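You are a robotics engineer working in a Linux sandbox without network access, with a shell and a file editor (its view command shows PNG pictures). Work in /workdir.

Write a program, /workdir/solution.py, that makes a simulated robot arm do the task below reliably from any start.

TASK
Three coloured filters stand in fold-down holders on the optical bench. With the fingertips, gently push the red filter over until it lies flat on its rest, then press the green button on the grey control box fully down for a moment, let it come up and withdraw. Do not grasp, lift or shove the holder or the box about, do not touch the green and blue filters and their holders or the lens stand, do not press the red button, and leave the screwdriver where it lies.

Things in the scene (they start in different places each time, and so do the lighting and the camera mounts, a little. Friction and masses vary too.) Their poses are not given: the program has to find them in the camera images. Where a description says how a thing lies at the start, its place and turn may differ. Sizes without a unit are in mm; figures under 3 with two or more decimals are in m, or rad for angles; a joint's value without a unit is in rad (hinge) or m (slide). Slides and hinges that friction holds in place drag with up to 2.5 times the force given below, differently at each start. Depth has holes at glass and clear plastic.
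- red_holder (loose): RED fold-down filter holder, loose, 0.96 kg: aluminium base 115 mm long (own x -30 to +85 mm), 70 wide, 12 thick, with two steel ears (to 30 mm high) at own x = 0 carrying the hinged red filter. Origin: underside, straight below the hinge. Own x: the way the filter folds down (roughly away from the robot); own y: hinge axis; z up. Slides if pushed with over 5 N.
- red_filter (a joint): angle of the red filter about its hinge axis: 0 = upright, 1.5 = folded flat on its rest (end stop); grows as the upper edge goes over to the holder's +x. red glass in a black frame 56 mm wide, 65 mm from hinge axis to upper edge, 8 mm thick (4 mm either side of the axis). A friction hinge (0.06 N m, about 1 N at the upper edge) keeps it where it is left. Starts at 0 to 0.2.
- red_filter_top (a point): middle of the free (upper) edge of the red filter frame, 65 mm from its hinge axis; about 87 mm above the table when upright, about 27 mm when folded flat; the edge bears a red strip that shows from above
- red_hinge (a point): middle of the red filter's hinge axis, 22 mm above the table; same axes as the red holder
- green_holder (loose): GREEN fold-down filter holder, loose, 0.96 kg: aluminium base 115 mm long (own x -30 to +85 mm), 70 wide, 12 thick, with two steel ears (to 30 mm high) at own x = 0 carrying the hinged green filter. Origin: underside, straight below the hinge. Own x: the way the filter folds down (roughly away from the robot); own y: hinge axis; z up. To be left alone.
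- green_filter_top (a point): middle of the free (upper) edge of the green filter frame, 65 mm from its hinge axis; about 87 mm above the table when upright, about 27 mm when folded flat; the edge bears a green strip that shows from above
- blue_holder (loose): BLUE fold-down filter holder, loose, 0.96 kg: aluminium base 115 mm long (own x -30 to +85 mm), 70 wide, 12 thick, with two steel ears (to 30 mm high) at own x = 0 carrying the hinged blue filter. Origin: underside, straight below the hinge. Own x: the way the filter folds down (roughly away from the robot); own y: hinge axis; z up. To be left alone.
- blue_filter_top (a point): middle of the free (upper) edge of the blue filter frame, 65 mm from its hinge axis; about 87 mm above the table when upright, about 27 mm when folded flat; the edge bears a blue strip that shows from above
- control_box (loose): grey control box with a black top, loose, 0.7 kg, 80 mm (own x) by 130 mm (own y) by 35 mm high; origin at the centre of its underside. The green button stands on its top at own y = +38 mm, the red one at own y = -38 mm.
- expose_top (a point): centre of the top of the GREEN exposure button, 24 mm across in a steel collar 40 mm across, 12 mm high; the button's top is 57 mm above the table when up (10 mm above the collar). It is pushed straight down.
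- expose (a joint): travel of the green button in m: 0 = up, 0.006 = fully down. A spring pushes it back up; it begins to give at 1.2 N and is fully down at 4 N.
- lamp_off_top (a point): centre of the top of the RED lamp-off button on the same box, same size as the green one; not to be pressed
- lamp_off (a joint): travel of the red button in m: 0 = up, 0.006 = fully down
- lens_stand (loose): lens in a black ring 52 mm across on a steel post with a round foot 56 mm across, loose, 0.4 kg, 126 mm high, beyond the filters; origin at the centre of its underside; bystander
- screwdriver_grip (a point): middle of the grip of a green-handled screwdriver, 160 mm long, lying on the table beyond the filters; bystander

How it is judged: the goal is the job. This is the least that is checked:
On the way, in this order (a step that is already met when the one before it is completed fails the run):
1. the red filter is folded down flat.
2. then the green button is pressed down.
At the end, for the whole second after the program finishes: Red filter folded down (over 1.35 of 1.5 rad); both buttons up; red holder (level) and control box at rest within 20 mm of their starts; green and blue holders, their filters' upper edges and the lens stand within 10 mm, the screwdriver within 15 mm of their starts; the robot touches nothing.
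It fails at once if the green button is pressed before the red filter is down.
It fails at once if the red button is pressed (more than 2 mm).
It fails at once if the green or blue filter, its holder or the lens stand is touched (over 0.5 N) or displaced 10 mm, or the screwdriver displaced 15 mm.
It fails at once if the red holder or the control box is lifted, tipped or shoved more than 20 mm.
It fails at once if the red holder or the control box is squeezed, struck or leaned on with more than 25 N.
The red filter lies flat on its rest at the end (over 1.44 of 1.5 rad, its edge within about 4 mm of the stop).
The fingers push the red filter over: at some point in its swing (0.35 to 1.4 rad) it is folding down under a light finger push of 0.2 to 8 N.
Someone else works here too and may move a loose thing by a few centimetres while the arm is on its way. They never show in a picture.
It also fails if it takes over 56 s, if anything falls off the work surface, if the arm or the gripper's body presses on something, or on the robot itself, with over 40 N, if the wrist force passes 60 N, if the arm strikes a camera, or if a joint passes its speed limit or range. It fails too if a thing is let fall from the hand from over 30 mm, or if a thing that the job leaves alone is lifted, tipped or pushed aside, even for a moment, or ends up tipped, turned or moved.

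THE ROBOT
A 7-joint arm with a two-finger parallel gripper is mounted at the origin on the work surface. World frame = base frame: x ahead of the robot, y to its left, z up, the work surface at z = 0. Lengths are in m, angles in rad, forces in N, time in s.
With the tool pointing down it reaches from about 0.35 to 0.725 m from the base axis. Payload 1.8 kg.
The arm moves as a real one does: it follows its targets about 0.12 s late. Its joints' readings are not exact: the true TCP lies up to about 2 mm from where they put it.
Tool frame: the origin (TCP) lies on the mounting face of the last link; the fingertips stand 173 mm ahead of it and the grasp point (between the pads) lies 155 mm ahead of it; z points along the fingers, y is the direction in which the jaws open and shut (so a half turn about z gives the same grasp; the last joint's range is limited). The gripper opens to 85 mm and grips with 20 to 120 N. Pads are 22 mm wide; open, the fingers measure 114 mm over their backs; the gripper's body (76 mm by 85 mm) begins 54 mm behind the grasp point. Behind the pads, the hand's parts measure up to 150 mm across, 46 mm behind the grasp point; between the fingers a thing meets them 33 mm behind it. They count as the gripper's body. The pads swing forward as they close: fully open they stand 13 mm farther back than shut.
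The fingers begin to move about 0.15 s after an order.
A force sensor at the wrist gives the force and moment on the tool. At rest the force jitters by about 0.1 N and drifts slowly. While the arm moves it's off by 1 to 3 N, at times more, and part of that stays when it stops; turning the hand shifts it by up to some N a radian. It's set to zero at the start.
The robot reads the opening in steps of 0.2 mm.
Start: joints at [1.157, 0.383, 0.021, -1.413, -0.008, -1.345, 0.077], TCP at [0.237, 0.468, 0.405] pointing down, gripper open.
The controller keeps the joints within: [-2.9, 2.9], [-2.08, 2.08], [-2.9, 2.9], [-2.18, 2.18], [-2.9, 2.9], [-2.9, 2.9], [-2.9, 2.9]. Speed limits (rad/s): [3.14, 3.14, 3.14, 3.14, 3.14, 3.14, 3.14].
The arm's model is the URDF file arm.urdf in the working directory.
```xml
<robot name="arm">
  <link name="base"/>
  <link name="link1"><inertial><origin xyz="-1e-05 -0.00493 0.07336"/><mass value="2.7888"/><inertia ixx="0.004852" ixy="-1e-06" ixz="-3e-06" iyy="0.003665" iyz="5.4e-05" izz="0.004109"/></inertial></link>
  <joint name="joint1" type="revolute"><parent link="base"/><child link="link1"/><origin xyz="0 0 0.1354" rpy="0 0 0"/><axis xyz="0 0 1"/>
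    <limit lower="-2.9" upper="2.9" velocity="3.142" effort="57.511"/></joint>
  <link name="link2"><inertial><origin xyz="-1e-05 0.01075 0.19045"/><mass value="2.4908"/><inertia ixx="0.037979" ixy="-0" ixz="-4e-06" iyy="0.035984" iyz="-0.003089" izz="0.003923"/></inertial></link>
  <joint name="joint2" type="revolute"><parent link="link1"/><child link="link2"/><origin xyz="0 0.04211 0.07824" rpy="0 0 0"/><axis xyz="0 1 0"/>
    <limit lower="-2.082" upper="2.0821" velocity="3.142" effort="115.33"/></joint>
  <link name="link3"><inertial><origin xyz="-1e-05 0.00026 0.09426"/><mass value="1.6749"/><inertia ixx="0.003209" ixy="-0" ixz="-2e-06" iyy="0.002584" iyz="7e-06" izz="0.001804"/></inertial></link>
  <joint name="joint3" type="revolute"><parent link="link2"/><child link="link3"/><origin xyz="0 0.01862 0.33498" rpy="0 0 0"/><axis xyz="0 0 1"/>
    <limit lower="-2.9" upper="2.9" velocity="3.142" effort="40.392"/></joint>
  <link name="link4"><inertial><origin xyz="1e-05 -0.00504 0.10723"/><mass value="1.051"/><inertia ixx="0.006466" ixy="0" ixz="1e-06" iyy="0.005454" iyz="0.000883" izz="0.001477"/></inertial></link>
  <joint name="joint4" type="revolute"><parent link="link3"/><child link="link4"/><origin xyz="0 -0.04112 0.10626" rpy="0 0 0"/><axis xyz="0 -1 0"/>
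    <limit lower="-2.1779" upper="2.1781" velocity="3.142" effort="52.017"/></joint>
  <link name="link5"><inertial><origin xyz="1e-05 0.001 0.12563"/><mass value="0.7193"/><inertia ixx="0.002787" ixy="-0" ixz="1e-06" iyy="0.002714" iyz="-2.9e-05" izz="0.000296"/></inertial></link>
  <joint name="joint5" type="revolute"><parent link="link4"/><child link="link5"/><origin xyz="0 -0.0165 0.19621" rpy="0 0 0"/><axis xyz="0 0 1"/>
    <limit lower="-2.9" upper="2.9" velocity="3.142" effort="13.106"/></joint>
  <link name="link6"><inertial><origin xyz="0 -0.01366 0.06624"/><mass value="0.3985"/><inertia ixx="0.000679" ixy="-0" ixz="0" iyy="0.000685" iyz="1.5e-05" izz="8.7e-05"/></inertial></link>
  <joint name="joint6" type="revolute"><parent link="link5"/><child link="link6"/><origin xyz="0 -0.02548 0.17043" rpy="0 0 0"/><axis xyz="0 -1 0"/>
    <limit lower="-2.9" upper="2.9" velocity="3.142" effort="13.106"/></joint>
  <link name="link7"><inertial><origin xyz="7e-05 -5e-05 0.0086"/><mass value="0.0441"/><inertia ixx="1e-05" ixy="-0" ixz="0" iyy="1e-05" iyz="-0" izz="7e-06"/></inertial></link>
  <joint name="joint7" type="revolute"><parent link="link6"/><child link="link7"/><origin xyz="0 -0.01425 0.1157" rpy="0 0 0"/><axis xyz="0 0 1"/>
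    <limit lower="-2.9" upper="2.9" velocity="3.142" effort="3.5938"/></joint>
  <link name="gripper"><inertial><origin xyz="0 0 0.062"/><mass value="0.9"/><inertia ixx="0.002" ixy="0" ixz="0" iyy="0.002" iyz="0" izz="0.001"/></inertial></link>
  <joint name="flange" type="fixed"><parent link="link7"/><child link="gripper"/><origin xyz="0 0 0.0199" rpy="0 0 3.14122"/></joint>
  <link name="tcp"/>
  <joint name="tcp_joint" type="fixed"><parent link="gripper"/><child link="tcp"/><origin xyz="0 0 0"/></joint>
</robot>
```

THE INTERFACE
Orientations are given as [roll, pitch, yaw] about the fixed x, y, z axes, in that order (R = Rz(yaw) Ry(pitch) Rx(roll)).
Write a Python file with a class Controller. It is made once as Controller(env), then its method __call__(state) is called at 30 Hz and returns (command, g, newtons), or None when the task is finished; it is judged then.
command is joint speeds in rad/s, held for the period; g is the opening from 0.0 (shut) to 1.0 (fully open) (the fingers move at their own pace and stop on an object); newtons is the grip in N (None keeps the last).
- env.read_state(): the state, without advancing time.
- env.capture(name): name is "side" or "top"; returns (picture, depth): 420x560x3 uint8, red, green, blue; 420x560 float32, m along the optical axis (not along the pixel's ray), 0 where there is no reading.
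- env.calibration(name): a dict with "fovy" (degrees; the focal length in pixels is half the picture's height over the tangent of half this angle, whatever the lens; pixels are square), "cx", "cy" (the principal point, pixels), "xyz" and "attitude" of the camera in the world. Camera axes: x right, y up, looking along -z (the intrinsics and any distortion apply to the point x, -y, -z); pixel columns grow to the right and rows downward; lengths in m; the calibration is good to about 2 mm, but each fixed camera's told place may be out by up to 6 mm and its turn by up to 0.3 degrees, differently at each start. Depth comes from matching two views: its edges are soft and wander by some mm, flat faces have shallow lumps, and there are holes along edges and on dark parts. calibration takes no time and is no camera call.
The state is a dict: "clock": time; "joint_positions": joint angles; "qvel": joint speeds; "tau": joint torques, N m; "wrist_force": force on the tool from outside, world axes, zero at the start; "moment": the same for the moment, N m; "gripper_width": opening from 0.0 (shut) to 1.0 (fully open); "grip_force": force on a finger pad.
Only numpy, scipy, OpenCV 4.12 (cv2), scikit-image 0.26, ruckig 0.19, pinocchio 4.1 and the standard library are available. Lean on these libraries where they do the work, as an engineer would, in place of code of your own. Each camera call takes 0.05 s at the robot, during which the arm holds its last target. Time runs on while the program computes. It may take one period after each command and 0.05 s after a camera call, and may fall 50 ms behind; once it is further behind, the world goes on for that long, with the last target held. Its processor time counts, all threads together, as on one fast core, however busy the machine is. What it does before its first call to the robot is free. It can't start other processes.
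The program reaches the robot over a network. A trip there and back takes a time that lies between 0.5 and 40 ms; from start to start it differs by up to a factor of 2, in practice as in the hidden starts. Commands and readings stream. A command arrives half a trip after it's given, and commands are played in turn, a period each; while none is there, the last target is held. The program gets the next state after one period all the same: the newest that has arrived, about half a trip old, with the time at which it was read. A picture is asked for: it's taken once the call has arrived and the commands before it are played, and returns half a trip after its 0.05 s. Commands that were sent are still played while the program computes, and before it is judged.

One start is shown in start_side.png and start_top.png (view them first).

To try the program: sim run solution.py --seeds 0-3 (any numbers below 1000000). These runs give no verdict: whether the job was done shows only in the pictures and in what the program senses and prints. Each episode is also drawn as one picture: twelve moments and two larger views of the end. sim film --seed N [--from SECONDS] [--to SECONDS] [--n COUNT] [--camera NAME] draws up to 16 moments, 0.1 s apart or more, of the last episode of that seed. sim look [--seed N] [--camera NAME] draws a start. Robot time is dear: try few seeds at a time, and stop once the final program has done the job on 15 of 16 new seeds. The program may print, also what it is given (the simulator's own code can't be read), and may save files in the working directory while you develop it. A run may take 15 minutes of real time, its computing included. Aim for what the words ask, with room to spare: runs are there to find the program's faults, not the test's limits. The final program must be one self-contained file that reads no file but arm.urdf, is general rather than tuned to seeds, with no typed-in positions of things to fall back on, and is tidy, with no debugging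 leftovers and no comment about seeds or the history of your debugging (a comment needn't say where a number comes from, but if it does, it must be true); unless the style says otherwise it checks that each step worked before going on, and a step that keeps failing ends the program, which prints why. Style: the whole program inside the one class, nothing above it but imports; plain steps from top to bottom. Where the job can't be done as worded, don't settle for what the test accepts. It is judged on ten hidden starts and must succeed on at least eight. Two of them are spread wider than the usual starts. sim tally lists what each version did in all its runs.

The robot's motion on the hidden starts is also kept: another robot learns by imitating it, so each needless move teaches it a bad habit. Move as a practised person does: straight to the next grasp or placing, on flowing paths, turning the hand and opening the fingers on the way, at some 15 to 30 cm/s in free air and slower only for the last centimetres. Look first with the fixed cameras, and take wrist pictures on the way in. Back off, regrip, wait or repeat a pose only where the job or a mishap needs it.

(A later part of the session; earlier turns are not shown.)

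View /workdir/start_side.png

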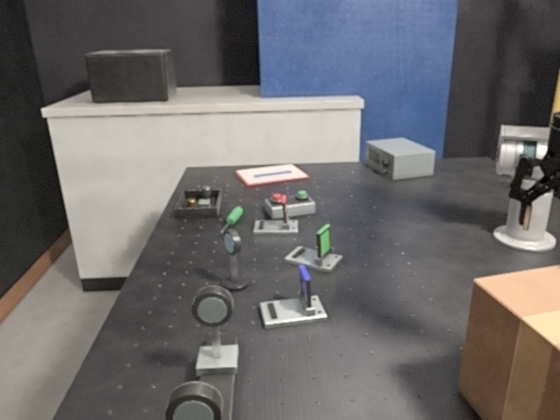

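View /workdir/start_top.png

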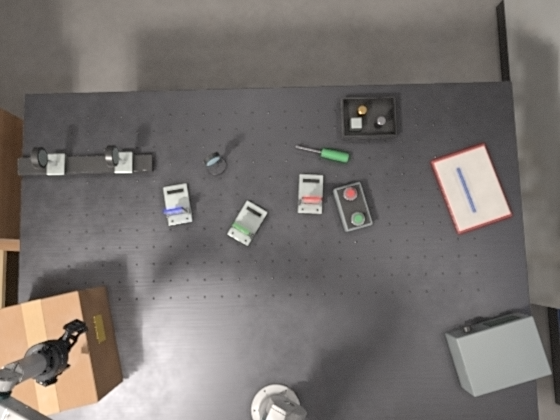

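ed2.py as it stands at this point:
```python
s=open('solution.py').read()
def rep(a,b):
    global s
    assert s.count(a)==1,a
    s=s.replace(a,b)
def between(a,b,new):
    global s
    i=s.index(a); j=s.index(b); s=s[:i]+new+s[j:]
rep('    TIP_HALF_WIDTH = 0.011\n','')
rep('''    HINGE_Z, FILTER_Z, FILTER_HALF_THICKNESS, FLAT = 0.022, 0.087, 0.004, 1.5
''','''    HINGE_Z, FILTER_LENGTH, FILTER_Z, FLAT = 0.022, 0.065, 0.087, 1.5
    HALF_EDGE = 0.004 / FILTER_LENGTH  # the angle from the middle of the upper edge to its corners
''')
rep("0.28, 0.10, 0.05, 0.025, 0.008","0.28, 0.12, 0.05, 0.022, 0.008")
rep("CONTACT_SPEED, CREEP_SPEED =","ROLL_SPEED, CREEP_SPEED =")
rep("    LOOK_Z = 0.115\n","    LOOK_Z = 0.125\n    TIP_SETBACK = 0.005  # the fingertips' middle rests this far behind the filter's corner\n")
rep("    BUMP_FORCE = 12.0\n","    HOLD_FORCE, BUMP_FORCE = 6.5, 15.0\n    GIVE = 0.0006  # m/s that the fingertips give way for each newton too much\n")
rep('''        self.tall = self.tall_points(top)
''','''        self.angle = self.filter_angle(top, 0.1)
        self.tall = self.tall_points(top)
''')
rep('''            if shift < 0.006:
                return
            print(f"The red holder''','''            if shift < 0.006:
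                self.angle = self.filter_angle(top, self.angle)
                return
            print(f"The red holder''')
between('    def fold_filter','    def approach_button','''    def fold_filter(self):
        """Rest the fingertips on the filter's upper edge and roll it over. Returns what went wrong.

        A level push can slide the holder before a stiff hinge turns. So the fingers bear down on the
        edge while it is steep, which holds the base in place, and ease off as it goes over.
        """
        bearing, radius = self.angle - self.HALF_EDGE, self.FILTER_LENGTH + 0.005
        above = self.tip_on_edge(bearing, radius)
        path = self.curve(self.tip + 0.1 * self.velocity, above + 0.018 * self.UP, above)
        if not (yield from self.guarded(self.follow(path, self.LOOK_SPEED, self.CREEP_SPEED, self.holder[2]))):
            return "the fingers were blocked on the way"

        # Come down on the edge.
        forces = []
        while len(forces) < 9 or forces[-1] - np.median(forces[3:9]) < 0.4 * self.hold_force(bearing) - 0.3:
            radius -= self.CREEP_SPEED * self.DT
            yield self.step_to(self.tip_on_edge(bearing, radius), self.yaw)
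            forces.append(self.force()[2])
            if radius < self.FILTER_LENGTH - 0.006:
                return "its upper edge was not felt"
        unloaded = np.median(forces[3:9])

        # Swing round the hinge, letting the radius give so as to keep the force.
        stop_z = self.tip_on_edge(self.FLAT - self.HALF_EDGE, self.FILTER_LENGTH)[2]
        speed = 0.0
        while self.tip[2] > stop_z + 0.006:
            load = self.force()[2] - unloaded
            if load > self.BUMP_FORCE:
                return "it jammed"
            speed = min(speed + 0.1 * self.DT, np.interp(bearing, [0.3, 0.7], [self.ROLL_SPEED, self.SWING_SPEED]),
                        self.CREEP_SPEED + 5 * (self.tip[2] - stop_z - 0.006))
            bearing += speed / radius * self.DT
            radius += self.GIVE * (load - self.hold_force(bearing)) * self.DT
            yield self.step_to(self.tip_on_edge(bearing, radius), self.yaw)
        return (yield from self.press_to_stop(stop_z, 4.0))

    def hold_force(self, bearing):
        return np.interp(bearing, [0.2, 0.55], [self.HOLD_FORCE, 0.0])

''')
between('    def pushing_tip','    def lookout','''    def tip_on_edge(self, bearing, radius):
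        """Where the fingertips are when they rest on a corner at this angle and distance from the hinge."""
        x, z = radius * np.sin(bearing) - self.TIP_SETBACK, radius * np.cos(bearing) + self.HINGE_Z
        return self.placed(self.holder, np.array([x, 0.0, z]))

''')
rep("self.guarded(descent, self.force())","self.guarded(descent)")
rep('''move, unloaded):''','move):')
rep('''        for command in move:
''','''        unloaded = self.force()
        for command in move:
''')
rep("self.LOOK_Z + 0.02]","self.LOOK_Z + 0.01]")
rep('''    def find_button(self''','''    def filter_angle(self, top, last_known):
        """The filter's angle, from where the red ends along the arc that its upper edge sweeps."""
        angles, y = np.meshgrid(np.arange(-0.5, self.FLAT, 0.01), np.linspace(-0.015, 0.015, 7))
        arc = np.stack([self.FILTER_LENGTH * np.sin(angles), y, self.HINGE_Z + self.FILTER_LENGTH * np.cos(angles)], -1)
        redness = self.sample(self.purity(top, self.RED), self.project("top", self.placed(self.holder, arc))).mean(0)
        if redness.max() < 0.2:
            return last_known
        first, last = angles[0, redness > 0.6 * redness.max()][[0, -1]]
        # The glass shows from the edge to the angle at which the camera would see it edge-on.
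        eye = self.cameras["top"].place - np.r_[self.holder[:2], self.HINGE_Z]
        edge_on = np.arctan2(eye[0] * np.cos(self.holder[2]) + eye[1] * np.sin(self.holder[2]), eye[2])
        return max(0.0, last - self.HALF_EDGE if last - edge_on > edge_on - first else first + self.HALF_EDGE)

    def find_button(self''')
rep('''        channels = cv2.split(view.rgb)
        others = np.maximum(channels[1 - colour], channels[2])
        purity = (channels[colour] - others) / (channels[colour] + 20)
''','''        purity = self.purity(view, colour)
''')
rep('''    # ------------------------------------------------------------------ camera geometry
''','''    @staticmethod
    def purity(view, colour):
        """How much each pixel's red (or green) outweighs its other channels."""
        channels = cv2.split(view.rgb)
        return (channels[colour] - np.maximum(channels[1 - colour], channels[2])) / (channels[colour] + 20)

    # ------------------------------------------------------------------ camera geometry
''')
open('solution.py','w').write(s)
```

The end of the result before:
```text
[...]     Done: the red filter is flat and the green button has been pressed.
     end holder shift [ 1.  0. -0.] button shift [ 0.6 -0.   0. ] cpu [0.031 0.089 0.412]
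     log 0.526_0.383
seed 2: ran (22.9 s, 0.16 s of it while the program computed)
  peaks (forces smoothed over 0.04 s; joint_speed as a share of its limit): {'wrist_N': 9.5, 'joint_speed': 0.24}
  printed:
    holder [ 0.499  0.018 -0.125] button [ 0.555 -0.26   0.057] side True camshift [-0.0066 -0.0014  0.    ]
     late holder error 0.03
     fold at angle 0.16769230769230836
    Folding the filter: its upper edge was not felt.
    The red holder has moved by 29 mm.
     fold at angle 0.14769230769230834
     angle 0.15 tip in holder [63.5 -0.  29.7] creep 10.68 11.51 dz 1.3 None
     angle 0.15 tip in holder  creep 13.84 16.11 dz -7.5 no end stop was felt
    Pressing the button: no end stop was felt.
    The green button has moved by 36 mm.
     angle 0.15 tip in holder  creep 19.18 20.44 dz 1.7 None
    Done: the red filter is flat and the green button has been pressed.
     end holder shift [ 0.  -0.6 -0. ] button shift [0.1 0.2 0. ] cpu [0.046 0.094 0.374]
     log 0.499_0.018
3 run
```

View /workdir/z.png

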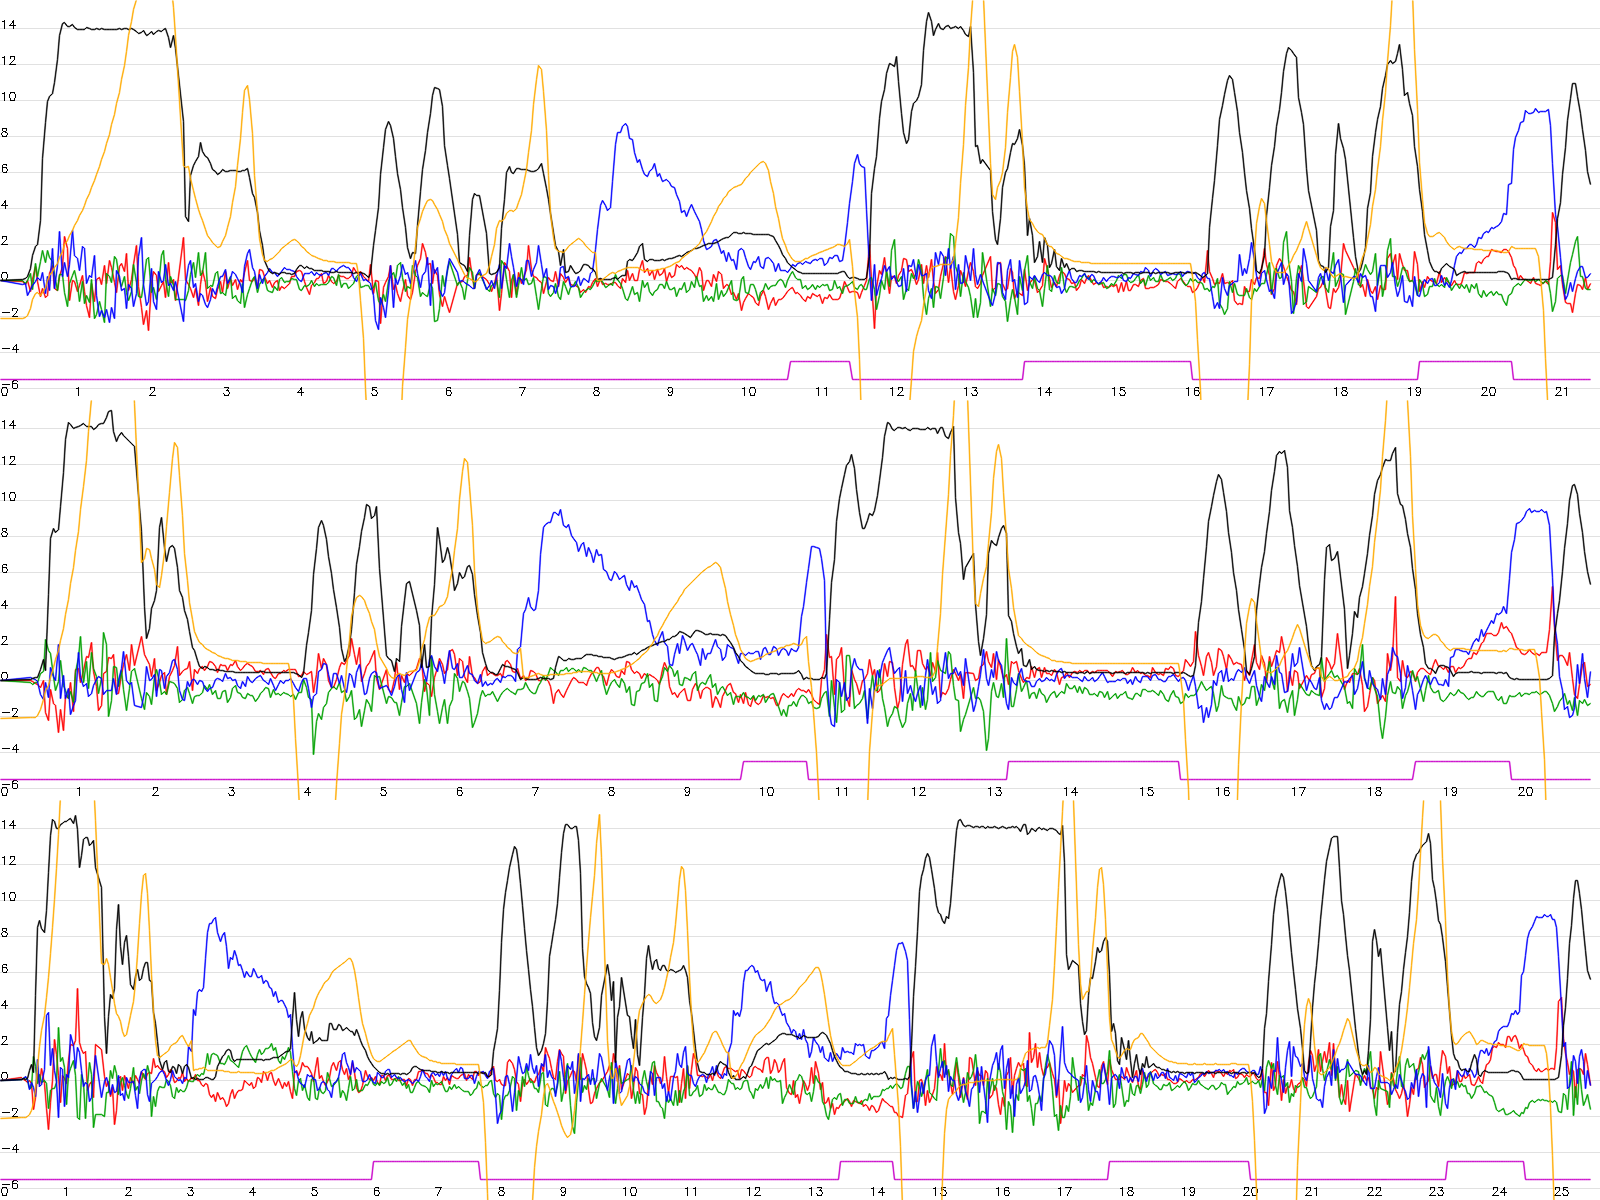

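```bash
cd /workdir; python -c "
import cv2,glob,numpy as np
I=[cv2.imread(f)[360:,215:345] for f in sorted(glob.glob('looks/*'))]
cv2.imwrite('z.png',np.vstack([np.hstack(I[i:i+12]) for i in range(0,48,12)]))"; cat solution.py; awk 'length>120' solution.py
```

View /workdir/z.png

```text
from types import SimpleNamespace

import cv2
import numpy as np
import pinocchio as pin
from scipy import ndimage
from scipy.interpolate import BSpline
from scipy.optimize import least_squares


class Controller:
    """Folds the red filter flat with the shut fingertips, then presses the green button.

    The steps are generators that yield one joint speed command per period. The hand points
    straight down throughout. A holder pose is (x, y, yaw) of the point below its hinge.
    """

    DT = 1 / 30
    LAG = 0.2  # from a command until its effect is read
    TRIES = 3
    UP = np.array([0.0, 0.0, 1.0])
    RED, GREEN = 0, 1

    # The robot.
    START_JOINTS = np.array([1.157, 0.383, 0.021, -1.413, -0.008, -1.345, 0.077])
    MOVING_JOINTS = [0, 1, 3, 4, 5, 6]  # joint 3 stays put, which keeps the elbow up
    TIP = np.array([0.0, 0.0, 0.173])
    WRIST_ABOVE_TIP, WRIST_RADIUS = 0.33, 0.04
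    FOOT_RADIUS, FOOT_Z = 0.070, 0.005
    MIN_REACH = 0.34

    # The things.
    BASE_BACK, BASE_FRONT, BASE_HALF_WIDTH, BASE_Z = -0.030, 0.085, 0.035, 0.012
    REST_X, REST_Z = 0.065, 0.022
    HINGE_Z, FILTER_LENGTH, FILTER_Z, FLAT = 0.022, 0.065, 0.087, 1.5
    HALF_EDGE = 0.004 / FILTER_LENGTH  # the angle from the middle of the upper edge to its corners
    BUTTON_Z, BUTTON_WIDTH, BUTTON_TRAVEL, BUTTON_SPACING = 0.057, 0.024, 0.006, 0.076
    LENS_Z = 0.126

    # The motion.
    TRAVEL_SPEED, LOOK_SPEED, SWING_SPEED, ROLL_SPEED, CREEP_SPEED = 0.28, 0.12, 0.05, 0.022, 0.008
    ACCELERATION, TURN_SPEED = 0.7, 1.5
    LOOK_Z = 0.125
    TIP_SETBACK = 0.002  # the fingertips' middle rests this far behind the filter's corner
    NUDGE = 0.06  # how far someone else may have moved a thing between two looks
    HOLD_FORCE, BUMP_FORCE = 6.5, 15.0
    GIVE = 0.0006  # m/s that the fingertips give way for each newton too much
    HEIGHT_TOLERANCE = 0.004

    def __init__(self, env):
        cv2.setNumThreads(1)
        self.env = env
        self.model = pin.buildModelFromUrdf("arm.urdf")
        self.data = self.model.createData()
        self.frame = self.model.getFrameId("tcp")
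        self.cameras = {name: self.make_camera(env.calibration(name)) for name in ("top", "side")}
        self.outline = self.holder_outline()
        self.steps = self.job()

    def __call__(self, state):
        self.state = state
        try:
            return next(self.steps), 0.0, 20.0
        except StopIteration:
            return None
        except RuntimeError as why:
            print(f"Stopped: {why}.")
            return None

    # ------------------------------------------------------------------ the job

    def job(self):
        # The arm's target begins at the start pose, from which the first readings differ a little.
        read = np.array(self.state["joint_positions"])
        self.q = self.START_JOINTS if np.allclose(read, self.START_JOINTS, atol=0.015) else read
        self.tip, turn = self.forward(self.q)
        self.yaw = np.arctan2(turn[1, 0], turn[0, 0])
        self.velocity = np.zeros(3)

        # 1. Find the red holder and the green button.
        self.survey()

        # 2. Push the red filter over until its rest is felt.
        for _ in range(self.TRIES):
            yield from self.approach_holder()
            trouble = yield from self.fold_filter()
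            if not trouble:
                break
            print(f"Folding the filter: {trouble}.")
            yield from self.withdraw()
        else:
            raise RuntimeError("the red filter would not fold flat")

        # 3. Press the green button until its end stop is felt.
        for _ in range(self.TRIES):
            yield from self.approach_button()
            trouble = yield from self.press_button()
            if not trouble:
                break
            print(f"Pressing the button: {trouble}.")
            self.side_sees_button = False
            yield from self.withdraw()
        else:
            raise RuntimeError("the green button would not go fully down")

        # 4. Let the button come up and leave.
        yield from self.withdraw()
        print("Done: the red filter is flat and the green button has been pressed.")

    def survey(self):
        """First look. It also aligns the top camera with the robot, and the side camera with the top one."""
        for _ in range(self.TRIES):
            top = self.look("top")
            self.align_top_camera(top)
            self.holder, self.button = self.find_holder(top), self.find_button(top)
            if self.holder is not None and self.button is not None:
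                break
        else:
            raise RuntimeError(f"cannot find the {'red holder' if self.holder is None else 'green button'}")
        self.angle = self.filter_angle(top, 0.1)
        self.tall = self.tall_points(top)

        pixel = self.button_from_side(self.look("side"))
        self.side_sees_button = pixel is not None
        if self.side_sees_button:
            self.cameras["side"].centre += pixel - self.project("side", self.button)

    def approach_holder(self):
        """Go in behind the filter and look again just before the arm hides it, in case it was moved."""
        margin = 0.0
        for _ in range(2 * self.TRIES):
            ahead = np.array([np.cos(self.holder[2]), np.sin(self.holder[2]), 0.0])
            goal = self.lookout(self.holder[:2], ahead, margin)
            way = goal - self.tip
            if np.linalg.norm(way) > 0.12:
                # Stay level at first: there may be something tall under the hand.
                path = self.curve(self.tip + way * [0.5, 0.5, 0.0], goal - 0.04 * ahead + 0.025 * self.UP, goal)
                yield from self.follow(path, self.TRAVEL_SPEED, self.LOOK_SPEED, self.holder[2])
            else:
                yield from self.follow(self.curve(goal), self.TRAVEL_SPEED, 0.0, self.holder[2])

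            top = self.look("top")
            button = self.find_button(top)
            if button is not None:
                self.button = button
            found = self.fit_holder(top, self.holder, 0.005, 0.1)
            if found is None:
                found = self.fit_holder(top, self.holder, self.NUDGE, 0.6)
            if found is None:
                margin += 0.04
                continue
            shift, self.holder = np.linalg.norm(found[:2] - self.holder[:2]), found
            if shift < 0.006:
                self.angle = self.filter_angle(top, self.angle)
                return
            print(f"The red holder has moved by {shift * 1000:.0f} mm.")
        raise RuntimeError("cannot get a steady view of the red holder")

    def fold_filter(self):
        """Rest the fingertips on the filter's upper edge and roll it over. Returns what went wrong.

        A level push can slide the holder before a stiff hinge turns. So the fingers bear down on the
        edge while it is steep, which holds the base in place, and ease off as it goes over.
        """
        bearing, radius = self.angle - self.HALF_EDGE, self.FILTER_LENGTH + 0.005
        above = self.tip_on_edge(bearing, radius)
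        path = self.curve(self.tip + 0.1 * self.velocity, above + 0.018 * self.UP, above)
        if not (yield from self.guarded(self.follow(path, self.LOOK_SPEED, self.CREEP_SPEED, self.holder[2]))):
            return "the fingers were blocked on the way"

        # Come down on the edge.
        forces, touch = [], min(2.5, self.hold_force(bearing) - 2.0)
        while len(forces) < 9 or forces[-1] - np.median(forces[3:9]) < touch:
            radius -= self.CREEP_SPEED * self.DT
            yield self.step_to(self.tip_on_edge(bearing, radius), self.yaw)
            forces.append(self.force()[2])
            if radius < self.FILTER_LENGTH - 0.006:
                return "its upper edge was not felt"
        unloaded = np.median(forces[3:9])
        radius += self.CREEP_SPEED * self.LAG  # the target has run this far ahead of the fingers

        # Swing round the hinge, letting the radius give so as to keep the force.
        stop_z = self.tip_on_edge(self.FLAT - self.HALF_EDGE, self.FILTER_LENGTH)[2]
        speed = 0.0
        while self.tip[2] > stop_z + 0.006:
            load = self.force()[2] - unloaded
            if load > self.BUMP_FORCE:
                return "it jammed"
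            speed = min(speed + 0.1 * self.DT, np.interp(bearing, [0.3, 0.7], [self.ROLL_SPEED, self.SWING_SPEED]),
                        self.CREEP_SPEED + 5 * (self.tip[2] - stop_z - 0.006))
            bearing += speed / radius * self.DT
            radius += self.GIVE * (load - self.hold_force(bearing)) * self.DT
            yield self.step_to(self.tip_on_edge(bearing, radius), self.yaw)
        return (yield from self.press_to_stop(stop_z, 4.0))

    def hold_force(self, bearing):
        return np.interp(bearing, [0.2, 0.55], [self.HOLD_FORCE, 1.0])

    def approach_button(self):
        """Cross to the button and look again just before touching it, in case the box was moved."""
        for _ in range(2 * self.TRIES):
            if self.side_sees_button:
                yield from self.cross_to(self.button + 0.035 * self.UP)
                pixel = self.button_from_side(self.look("side"))
                if pixel is None:
                    self.side_sees_button = False
                    continue
                if np.linalg.norm(pixel - self.project("side", self.button)) < 1.0:
                    return
                found = self.at_height("side", pixel, self.BUTTON_Z)
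            else:
                yield from self.cross_to(self.lookout(self.button[:2], np.array([1.0, 0.0, 0.0]), 0.05))
                found = self.find_button(self.look("top"), near=self.button)
                if found is None:
                    continue
            shift, self.button = np.linalg.norm(found - self.button), found
            if shift < 0.006:
                return
            print(f"The green button has moved by {shift * 1000:.0f} mm.")
        raise RuntimeError("cannot get a steady view of the green button")

    def press_button(self):
        """Press the button to its end stop and hold it there for a moment. Returns what went wrong."""
        above = self.button + 0.004 * self.UP
        aside = np.linalg.norm((above - self.tip)[:2])
        path = self.curve(np.r_[above[:2], (self.tip[2] + above[2]) / 2 + 0.2 * aside], above)
        descent = self.follow(path, self.LOOK_SPEED + aside, self.CREEP_SPEED)
        if not (yield from self.guarded(descent)):
            return "the fingers were blocked on the way"
        trouble = yield from self.press_to_stop(self.BUTTON_Z - self.BUTTON_TRAVEL, 6.0)
        if not trouble:
            for _ in range(10):
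                yield self.step_to(self.tip, self.yaw)
        return trouble

    def press_to_stop(self, stop_z, newtons):
        """Creep down until the force has risen by newtons; that must happen at the height stop_z."""
        forces = []
        while self.tip[2] > stop_z - 2 * self.HEIGHT_TOLERANCE:
            yield self.step_to(self.tip - self.CREEP_SPEED * self.DT * self.UP, self.yaw)
            forces.append(self.force()[2])
            if len(forces) > 8 and forces[-1] - np.median(forces[4:9]) > newtons:
                error = self.forward(np.array(self.state["joint_positions"]))[0][2] - stop_z
                if abs(error) < self.HEIGHT_TOLERANCE:
                    return None
                return f"the fingers stopped {error * 1000:+.0f} mm from the expected height"
            if forces[-1] - forces[0] > self.BUMP_FORCE:
                return "the fingers stopped too early"
        return "no end stop was felt"

    def guarded(self, move):
        """Make a move, but break off if the fingers bump into something. Returns whether it was completed."""
        unloaded = self.force()
        for command in move:
            yield command
            if np.linalg.norm(self.force() - unloaded) > self.BUMP_FORCE:
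                return False
        return True

    def withdraw(self):
        yield from self.follow(self.curve(np.r_[self.tip[:2], self.LOOK_Z + 0.01]), self.TRAVEL_SPEED, 0.0)

    # ------------------------------------------------------------------ motion

    def tip_on_edge(self, bearing, radius):
        """Where the fingertips are when they rest on a corner at this angle and distance from the hinge."""
        x, z = radius * np.sin(bearing) - self.TIP_SETBACK, radius * np.cos(bearing) + self.HINGE_Z
        return self.placed(self.holder, np.array([x, 0.0, z]))

    def lookout(self, xy, ahead, margin):
        """A fingertip place short of xy from which the wrist leaves xy, and margin more, in the top view."""
        eye = self.cameras["top"].place
        sight_x = eye[0] + (xy[0] - margin - eye[0]) * (1 - (self.LOOK_Z + self.WRIST_ABOVE_TIP) / eye[2])
        back = max(0.065 + margin, xy[0] - sight_x + self.WRIST_RADIUS)
        place = xy - back * ahead[:2]
        return np.r_[place * max(1.0, self.MIN_REACH / np.linalg.norm(place)), self.LOOK_Z]

    def cross_to(self, goal):
        """Go up, over whatever stands in between, and down to goal."""
        way = (goal - self.tip) * [1, 1, 0]
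        length = np.linalg.norm(way)
        if length < self.NUDGE and self.tip[2] > self.FILTER_Z:
            yield from self.follow(self.curve(goal), self.TRAVEL_SPEED, 0.0)
            return
        line = np.linspace(self.tip[:2], goal[:2], 20)
        past_lens = np.any(np.linalg.norm(self.tall[:, None] - line, axis=-1) < 0.09)
        z = (self.LENS_Z if past_lens else self.FILTER_Z) + 0.04
        rise, drop = np.r_[self.tip[:2], z], np.r_[goal[:2], z]
        bend = way * min(0.4, 0.1 / length)
        path = self.curve(rise, rise + bend, drop - bend, drop, goal)
        yield from self.follow(path, self.TRAVEL_SPEED, self.LOOK_SPEED)

    def curve(self, *corners):
        """Points of a smooth path from the fingertips to the last corner, rounding the others."""
        corners = np.array([self.tip, *corners])
        degree = min(2, len(corners) - 1)
        knots = np.r_[[0] * degree, np.linspace(0, 1, len(corners) - degree + 1), [1] * degree]
        return BSpline(knots, corners, degree)(np.linspace(0, 1, 160))

    def follow(self, path, speed, end_speed, yaw=None):
        """Run along a path within the speed and acceleration limits, turning the hand to yaw on the way."""
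        path = path[np.r_[True, np.linalg.norm(np.diff(path, axis=0), axis=1) > 1e-7]]
        if len(path) < 3:
            return
        gaps = np.linalg.norm(np.diff(path, axis=0), axis=1)
        along = np.r_[0, np.cumsum(gaps)]
        heading = np.diff(path, axis=0) / gaps[:, None]
        curvature = np.linalg.norm(np.diff(heading, axis=0), axis=1) / gaps[1:] + 1e-6
        limits = np.r_[max(0.0, self.velocity @ heading[0]),
                       np.minimum(speed, np.sqrt(self.ACCELERATION / curvature)), end_speed]
        speeds = np.sqrt(np.min(limits ** 2 + 2 * self.ACCELERATION * np.abs(along[:, None] - along), axis=1))
        times = np.r_[0, np.cumsum(2 * gaps / (speeds[1:] + speeds[:-1]))]

        start_yaw = self.yaw
        turn = 0.0 if yaw is None else yaw - start_yaw
        periods = max(1, round(max(times[-1], abs(turn) / self.TURN_SPEED) / self.DT))
        for share in np.arange(1, periods + 1) / periods:
            tip = np.array([np.interp(share * times[-1], times, axis) for axis in path.T])
            yield self.step_to(tip, start_yaw + turn * share ** 2 * (3 - 2 * share))

    def step_to(self, tip, yaw):
        """The joint speeds that bring the fingertips' target to tip and yaw in one period."""
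        wanted = pin.rpy.rpyToMatrix(np.pi, 0.0, yaw)
        q = self.q.copy()
        for _ in range(3):
            at, turn = self.forward(q)
            jacobian = pin.computeFrameJacobian(self.model, self.data, q, self.frame, pin.LOCAL_WORLD_ALIGNED)
            jacobian[:3] -= pin.skew(turn @ self.TIP) @ jacobian[3:]
            jacobian = jacobian[:, self.MOVING_JOINTS]
            error = np.r_[tip - at, pin.log3(wanted @ turn.T)]
            q[self.MOVING_JOINTS] += jacobian.T @ np.linalg.solve(jacobian @ jacobian.T + 1e-4 * np.eye(6), error)
        q = np.clip(q, self.model.lowerPositionLimit + 0.02, self.model.upperPositionLimit - 0.02)
        if np.linalg.norm(self.forward(q)[0] - tip) > 0.01:
            raise RuntimeError("the path leads out of the arm's reach")
        speeds = (q - self.q) / self.DT
        speeds /= max(1.0, np.max(np.abs(speeds) / (0.7 * self.model.velocityLimit)))
        self.q = self.q + speeds * self.DT
        self.velocity = (tip - self.tip) / self.DT
        self.tip, self.yaw = tip, yaw
        return speeds

    def forward(self, q):
        pin.framesForwardKinematics(self.model, self.data, q)
        pose = self.data.oMf[self.frame]
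        return pose.act(self.TIP), pose.rotation.copy()

    def force(self):
        return np.array(self.state["wrist_force"])

    # ------------------------------------------------------------------ finding things

    def align_top_camera(self, top):
        """Shift the camera so that the rim of the robot's round foot appears about the world's origin."""
        angles, radii = np.radians(np.arange(-60, 76, 3)), np.arange(0.05, 0.09, 0.0005)
        spokes = np.c_[np.cos(angles), np.sin(angles), 0 * angles]
        points = spokes[:, None] * radii[:, None] + self.FOOT_Z * self.UP
        slope = ndimage.gaussian_filter1d(self.sample(top.grey, self.project("top", points)), 2, order=1)
        rim = spokes[:, :2] * radii[np.argmin(slope, axis=1), None]
        fit = least_squares(lambda centre: np.linalg.norm(rim - centre, axis=1) - self.FOOT_RADIUS,
                            np.zeros(2), loss="cauchy", f_scale=0.001)
        if np.median(np.abs(fit.fun)) < 0.001:
            self.cameras["top"].place[:2] -= fit.x

    def find_holder(self, top):
        """The pose of the holder under a long red patch that stands above the table, or None."""
        for blob in sorted(self.blobs(top, self.RED), key=lambda blob: -blob.length):
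            if 0.04 < blob.length < 0.09 and 0.035 < blob.z < 0.11:
                edge = self.at_height("top", blob.pixel, 0.8 * self.FILTER_Z)
                pose = self.fit_holder(top, np.r_[edge[:2], 0.0], 0.03, 1.3)
                if pose is not None:
                    return pose
        return None

    def holder_outline(self):
        """Pairs of points in the holder's frame, bright then dark, across the edges of its base and its rest."""
        gap, pairs = 0.003, []
        for side in (-1, 1):
            for x in np.linspace(self.BASE_BACK + 0.005, self.BASE_FRONT - 0.005, 14):
                pairs.append([[x, side * (self.BASE_HALF_WIDTH + d), self.BASE_Z] for d in (-gap, gap)])
            for y in np.linspace(-0.018, 0.018, 5):
                pairs.append([[self.REST_X + side * d, y, self.REST_Z] for d in (0.011, 0.0)])
        for y in np.linspace(0.005 - self.BASE_HALF_WIDTH, self.BASE_HALF_WIDTH - 0.005, 9):
            pairs.append([[self.BASE_BACK - d, y, self.BASE_Z] for d in (-gap, gap)])
            pairs.append([[self.BASE_FRONT + d, y, self.BASE_Z] for d in (-gap, gap)])
        return np.array(pairs).transpose(1, 0, 2)

    def fit_holder(self, top, pose, reach, turn):
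        """Fit the outline within reach and turn of pose, coarse to fine, leaving out what the arm hides."""
        arm = (top.depth > 0) & (top.depth < self.cameras["top"].place[2] - 0.15)
        in_view = (~ndimage.binary_dilation(arm, iterations=3)).astype(np.float32)
        step, turn_step = 0.005, 0.1
        for _ in range(4):
            offsets = np.arange(-reach, reach + step / 2, step)
            shifts = np.stack(np.meshgrid(offsets, offsets, [0.0]), -1).reshape(-1, 3)
            best = -np.inf
            for yaw in pose[2] + np.arange(-turn, turn + turn_step / 2, turn_step):
                points = self.placed(np.r_[pose[:2], yaw], self.outline)
                bright, dark = self.project("top", points[:, None] + shifts[:, None])
                inside, outside = self.sample(top.grey, bright), self.sample(top.grey, dark)
                contrast = (inside - outside) / (inside + outside + 1)
                seen = self.sample(in_view, dark)
                scores = np.sum(seen * (np.tanh(contrast / 0.25) - 0.25), axis=1)
                i = np.argmax(scores)
                if scores[i] > best:
                    best, found = scores[i], np.r_[pose[:2] + shifts[i, :2], yaw]
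                    share_seen, share_matched = seen[i].mean(), np.mean(seen[i] * (contrast[i] > 0.06))
            pose, reach, turn, step, turn_step = found, step, turn_step, step / 2, turn_step / 2
        return pose if share_seen > 0.4 and share_matched > 0.7 * share_seen else None

    def filter_angle(self, top, last_known):
        """The filter's angle, from where the red ends along the arc that its upper edge sweeps."""
        angles, y = np.meshgrid(np.arange(-0.5, self.FLAT, 0.01), np.linspace(-0.015, 0.015, 7))
        arc = np.stack([self.FILTER_LENGTH * np.sin(angles), y, self.HINGE_Z + self.FILTER_LENGTH * np.cos(angles)], -1)
        redness = self.sample(self.purity(top, self.RED), self.project("top", self.placed(self.holder, arc))).mean(0)
        if redness.max() < 0.2:
            return last_known
        first, last = angles[0, redness > 0.6 * redness.max()][[0, -1]]
        # The glass shows from the edge to the angle at which the camera would see it edge-on.
        eye = self.cameras["top"].place - np.r_[self.holder[:2], self.HINGE_Z]
        edge_on = np.arctan2(eye[0] * np.cos(self.holder[2]) + eye[1] * np.sin(self.holder[2]), eye[2])
        spread = 1.5 * self.HALF_EDGE  # half the edge's width, and some blur
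        return max(0.0, last - spread if last - edge_on > edge_on - first else first + spread)

    def find_button(self, top, near=None):
        """The top of the round green patch that lies beside a round red one (or near a given place), or None."""
        def buttons(colour):
            return [self.at_height("top", blob.pixel, self.BUTTON_Z - 0.001) + 0.001 * self.UP
                    for blob in self.blobs(top, colour)
                    if 0.016 < blob.width and blob.length < 0.036 and 0.03 < blob.z < 0.09]

        reds = buttons(self.RED)
        for green in buttons(self.GREEN):
            if any(abs(np.linalg.norm(green - red) - self.BUTTON_SPACING) < 0.008 for red in reds):
                return green
            if near is not None and np.linalg.norm(green - near) < self.NUDGE:
                return green
        return None

    def button_from_side(self, side):
        """The pixel of the green button in the side view, or None unless it shows whole and unmistakably."""
        found = [blob.pixel for blob in self.blobs(side, self.GREEN)
                 if 0.7 < blob.length / self.BUTTON_WIDTH < 1.4 and blob.width > 0.5 * self.BUTTON_WIDTH
                 and blob.z < self.BUTTON_Z + 0.02
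                 and np.linalg.norm(self.at_height("side", blob.pixel, self.BUTTON_Z) - self.button) < 1.3 * self.NUDGE]
        if len(found) > 1:
            found = [pixel for pixel in found if np.linalg.norm(pixel - self.project("side", self.button)) < 1.0]
        return found[0] if found else None

    def tall_points(self, top):
        """The places (x, y) of things about as tall as the lens stand."""
        rows, columns = np.nonzero(top.depth)
        points = self.at_depth("top", np.c_[columns, rows], top.depth[rows, columns, None])
        z = points[:, 2] - np.median(points[np.abs(points[:, 2]) < 0.03, 2])
        return points[(z > self.FILTER_Z + 0.012) & (z < self.LENS_Z + 0.03), :2]

    def blobs(self, view, colour):
        """The patches of one colour: centre pixel, height above the table, and length and width in metres."""
        purity = self.purity(view, colour)
        labels, _ = ndimage.label(purity > (0.2 if colour == self.RED else 0.11))
        found = []
        for number, window in enumerate(ndimage.find_objects(labels), 1):
            mask = labels[window] == number
            depths = view.depth[window][mask & (view.depth[window] > 0)]
            if mask.sum() < 15 or len(depths) < 3:
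                continue
            pixels = np.argwhere(mask)[:, ::-1] + [window[1].start, window[0].start]
            centre, depth = np.average(pixels, axis=0, weights=purity[window][mask]), np.median(depths)
            width, length = 4 * np.sqrt(np.abs(np.linalg.eigvalsh(np.cov(pixels.T))))
            scale = depth / self.cameras[view.name].focal
            found.append(SimpleNamespace(pixel=centre, z=self.at_depth(view.name, centre, depth)[2],
                                         length=length * scale, width=width * scale))
        return found

    @staticmethod
    def purity(view, colour):
        """How much each pixel's red (or green) outweighs its other channels."""
        channels = cv2.split(view.rgb)
        return (channels[colour] - np.maximum(channels[1 - colour], channels[2])) / (channels[colour] + 20)

    # ------------------------------------------------------------------ camera geometry

    def look(self, name):
        picture, depth = self.env.capture(name)
        rgb = picture.astype(np.float32)
        return SimpleNamespace(name=name, rgb=rgb, grey=cv2.cvtColor(rgb, cv2.COLOR_RGB2GRAY), depth=depth)

    @staticmethod
    def make_camera(told):
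        """A pinhole camera whose axes are x right, y down and z ahead."""
        return SimpleNamespace(focal=210 / np.tan(np.radians(told["fovy"]) / 2),
                               centre=np.array([told["cx"], told["cy"]]),
                               place=np.array(told["xyz"], float),
                               turn=pin.rpy.rpyToMatrix(*map(float, told["attitude"])) * [1, -1, -1])

    def project(self, name, points):
        camera = self.cameras[name]
        local = (points - camera.place) @ camera.turn
        return camera.focal * local[..., :2] / local[..., 2:] + camera.centre

    def at_depth(self, name, pixels, depth):
        camera = self.cameras[name]
        rays = (pixels - camera.centre) / camera.focal @ camera.turn[:, :2].T + camera.turn[:, 2]
        return camera.place + rays * depth

    def at_height(self, name, pixel, z):
        eye = self.cameras[name].place
        ray = self.at_depth(name, pixel, 1.0) - eye
        return eye + ray * (z - eye[2]) / ray[2]

    @staticmethod
    def sample(image, pixels):
        return cv2.remap(image, pixels.astype(np.float32), None, cv2.INTER_LINEAR)

    @staticmethod
    def placed(pose, points):
        return points @ pin.rpy.rpyToMatrix(0.0, 0.0, float(pose[2])).T + [pose[0], pose[1], 0.0]
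```

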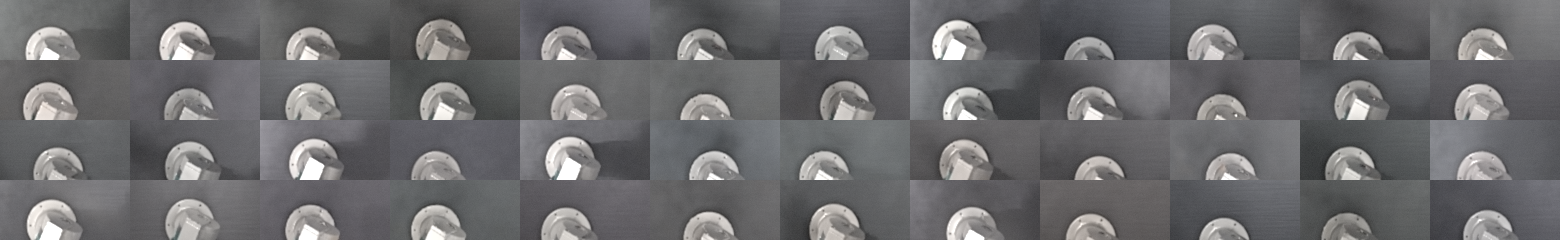

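```bash
cd /workdir; cat > ed7.py <<'E'
exec(open('ed2.py').read().split("rep('    TIP_HALF")[0])
rep("0.035 < blob.z < 0.11","0.025 < blob.z < 0.12")
rep("0.03 < blob.z < 0.09","0.02 < blob.z < 0.1")
rep('''the box was moved."""
''','''the box was moved."""
        margin = 0.05
''')
rep("0.0]), 0.05))","0.0]), margin))")
rep('''                if found is None:
                    continue
            shift, self.button''','''                if found is None:
                    margin += 0.04
                    continue
            shift, self.button''')
rep('''    def hold_force(self, bearing):
''','''    def hold_force(self, bearing):
        """The downward force wanted on the edge at this angle."""
''')
rep('''    def withdraw(self):
''','''    def withdraw(self):
        """Lift the fingertips straight up, clear of everything."""
''')
rep('''        """Where the fingertips are when they rest on a corner at this angle and distance from the hinge."""''','''        """Where the fingertips rest on the edge's upper corner, given its angle and distance from the hinge."""''')
rep('''        return (yield from self.press_to_stop(stop_z, 4.0))''','''
        # Set it down on its rest.
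        return (yield from self.press_to_stop(stop_z, 4.0))''')
open('solution.py','w').write(s)
E
python ed7.py; cat > off3.py <<'E'
import pickle,glob,numpy as np,cv2
from solution import Controller as C
d=pickle.load(open('data/0.pkl','rb'))
class Env:
    def calibration(s,n): return dict(d[n+'_cal'],xyz=np.array([.43,-.025,1.35]),attitude=np.array([.115,0,-1.57]))
    def capture(s,n): return s.im,s.dep
e=Env(); c=C(e); v,u=np.mgrid[:420,:560]; ray=c.at_depth('top',np.dstack([u,v]),1.)-c.cameras['top'].place; e.dep=((.06-1.35)/ray[...,2]).astype('f4')
W=[]
for f in sorted(glob.glob('looks/*')):
    e.im=cv2.imread(f)[...,::-1].copy(); t=c.look('top'); h=c.find_holder(t); b=c.find_button(t)
    if h is None or b is None: print(f,h,b); continue
    c.holder=h; px=c.project('top',b); g=min(c.blobs(t,1),key=lambda x:np.linalg.norm(x.pixel-px))
    W.append([g.width,g.length,c.purity(t,1)[int(px[1]+.5),int(px[0]+.5)],h[2],c.filter_angle(t,-1),np.hypot(*h[:2]),np.hypot(*b[:2])])
print(len(W),np.min(W,0).round(3),np.max(W,0).round(3))
E
python off3.py
```

```text
48 [ 0.021  0.022  0.208 -0.637  0.     0.444  0.436] [0.028 0.032 0.284 0.738 0.188 0.697 0.706]
```

```bash
cd /workdir; cat > ed8.py <<'E'
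exec(open('ed2.py').read().split("rep('    TIP_HALF")[0])
rep("MIN_REACH = 0.34","MIN_REACH, MAX_REACH = 0.34, 0.725")
rep('''        place = xy - back * ahead[:2]
        return np.r_[place * max(1.0, self.MIN_REACH / np.linalg.norm(place)), self.LOOK_Z]
''','''        return self.in_reach(xy - back * ahead[:2], self.LOOK_Z)

    def in_reach(self, xy, z):
        """The nearest place at height z that the arm reaches with ease."""
        distance = np.linalg.norm(xy)
        return np.r_[xy * np.clip(distance, self.MIN_REACH, self.MAX_REACH) / distance, z]
''')
rep("np.r_[self.tip[:2], z], np.r_[goal[:2], z]","self.in_reach(self.tip[:2], z), self.in_reach(goal[:2], z)")
rep("self.curve(np.r_[self.tip[:2], self.LOOK_Z + 0.01])","self.curve(self.in_reach(self.tip[:2], self.LOOK_Z + 0.01))")
rep("fingertips straight up,","fingertips,")
open('solution.py','w').write(s)
E
python ed8.py; cat > kin.py <<'E'
import pickle,numpy as np
from solution import Controller as C
d=pickle.load(open('data/0.pkl','rb'))
class Env:
    def calibration(s,n): return d[n+'_cal']
for h,b in(([.66,.29,.4],[.66,-.28]),([.6,.42,.6],[.4,-.15]),([.38,0,0],[.38,-.45]),([.38,.4,-.75],[.7,-.15]),([.72,0,0],[.5,-.2])):
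  for side in(0,1):
    c=C(Env()); c.q=c.START_JOINTS; c.tip,R=c.forward(c.q); c.yaw=np.arctan2(R[1,0],R[0,0]); c.velocity=np.zeros(3)
    c.holder=np.array(h); c.button=np.r_[b,.057]; c.angle=.0; c.tall=np.array([h[:2]]); c.side_sees_button=side
    c.look=lambda n:None; c.fit_holder=lambda *a:c.holder; c.filter_angle=lambda *a:0.; c.find_button=lambda *a,**k:c.button; c.button_from_side=lambda s:c.project('side',c.button)
    c.force=lambda:np.zeros(3); c.hold_force=lambda b:0.5; V=[];Q=[]
    for g in(c.approach_holder,c.fold_filter,c.approach_button,c.press_button,c.withdraw):
        for v in g(): V.append(v); Q.append(np.r_[c.q,np.linalg.norm(c.forward(c.q)[0]-c.tip)])
    print(h,side,np.abs(V).max().round(2),np.min(Q,0)[[3,6]].round(2),np.max(Q,0)[[3,6,7]].round(4))
E
python kin.py
```

```text
[0.66, 0.29, 0.4] 0 0.99 [-1.44 -0.83] [-0.3546  0.0922  0.    ]
[0.66, 0.29, 0.4] 1 0.61 [-1.44 -0.74] [-0.3546  0.0922  0.    ]
[0.6, 0.42, 0.6] 0 1.08 [-2.11 -0.97] [-0.0973  0.0797  0.    ]
[0.6, 0.42, 0.6] 1 0.99 [-1.98 -0.87] [-0.0973  0.0797  0.    ]
[0.38, 0, 0] 0 0.83 [-2.14 -0.96] [-1.3591  0.2659  0.    ]
[0.38, 0, 0] 1 0.83 [-2.14 -0.8 ] [-1.3591  0.2659  0.    ]
[0.38, 0.4, -0.75] 0 2.17 [-1.64  0.08] [-0.7629  1.7552  0.    ]
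[0.38, 0.4, -0.75] 1 2.17 [-1.6   0.08] [-0.7629  1.7552  0.    ]
[0.72, 0, 0] 0 1.06 [-1.87 -0.39] [-0.3671  0.1043  0.    ]
[0.72, 0, 0] 1 0.91 [-1.64 -0.3 ] [-0.3671  0.1043  0.    ]
```

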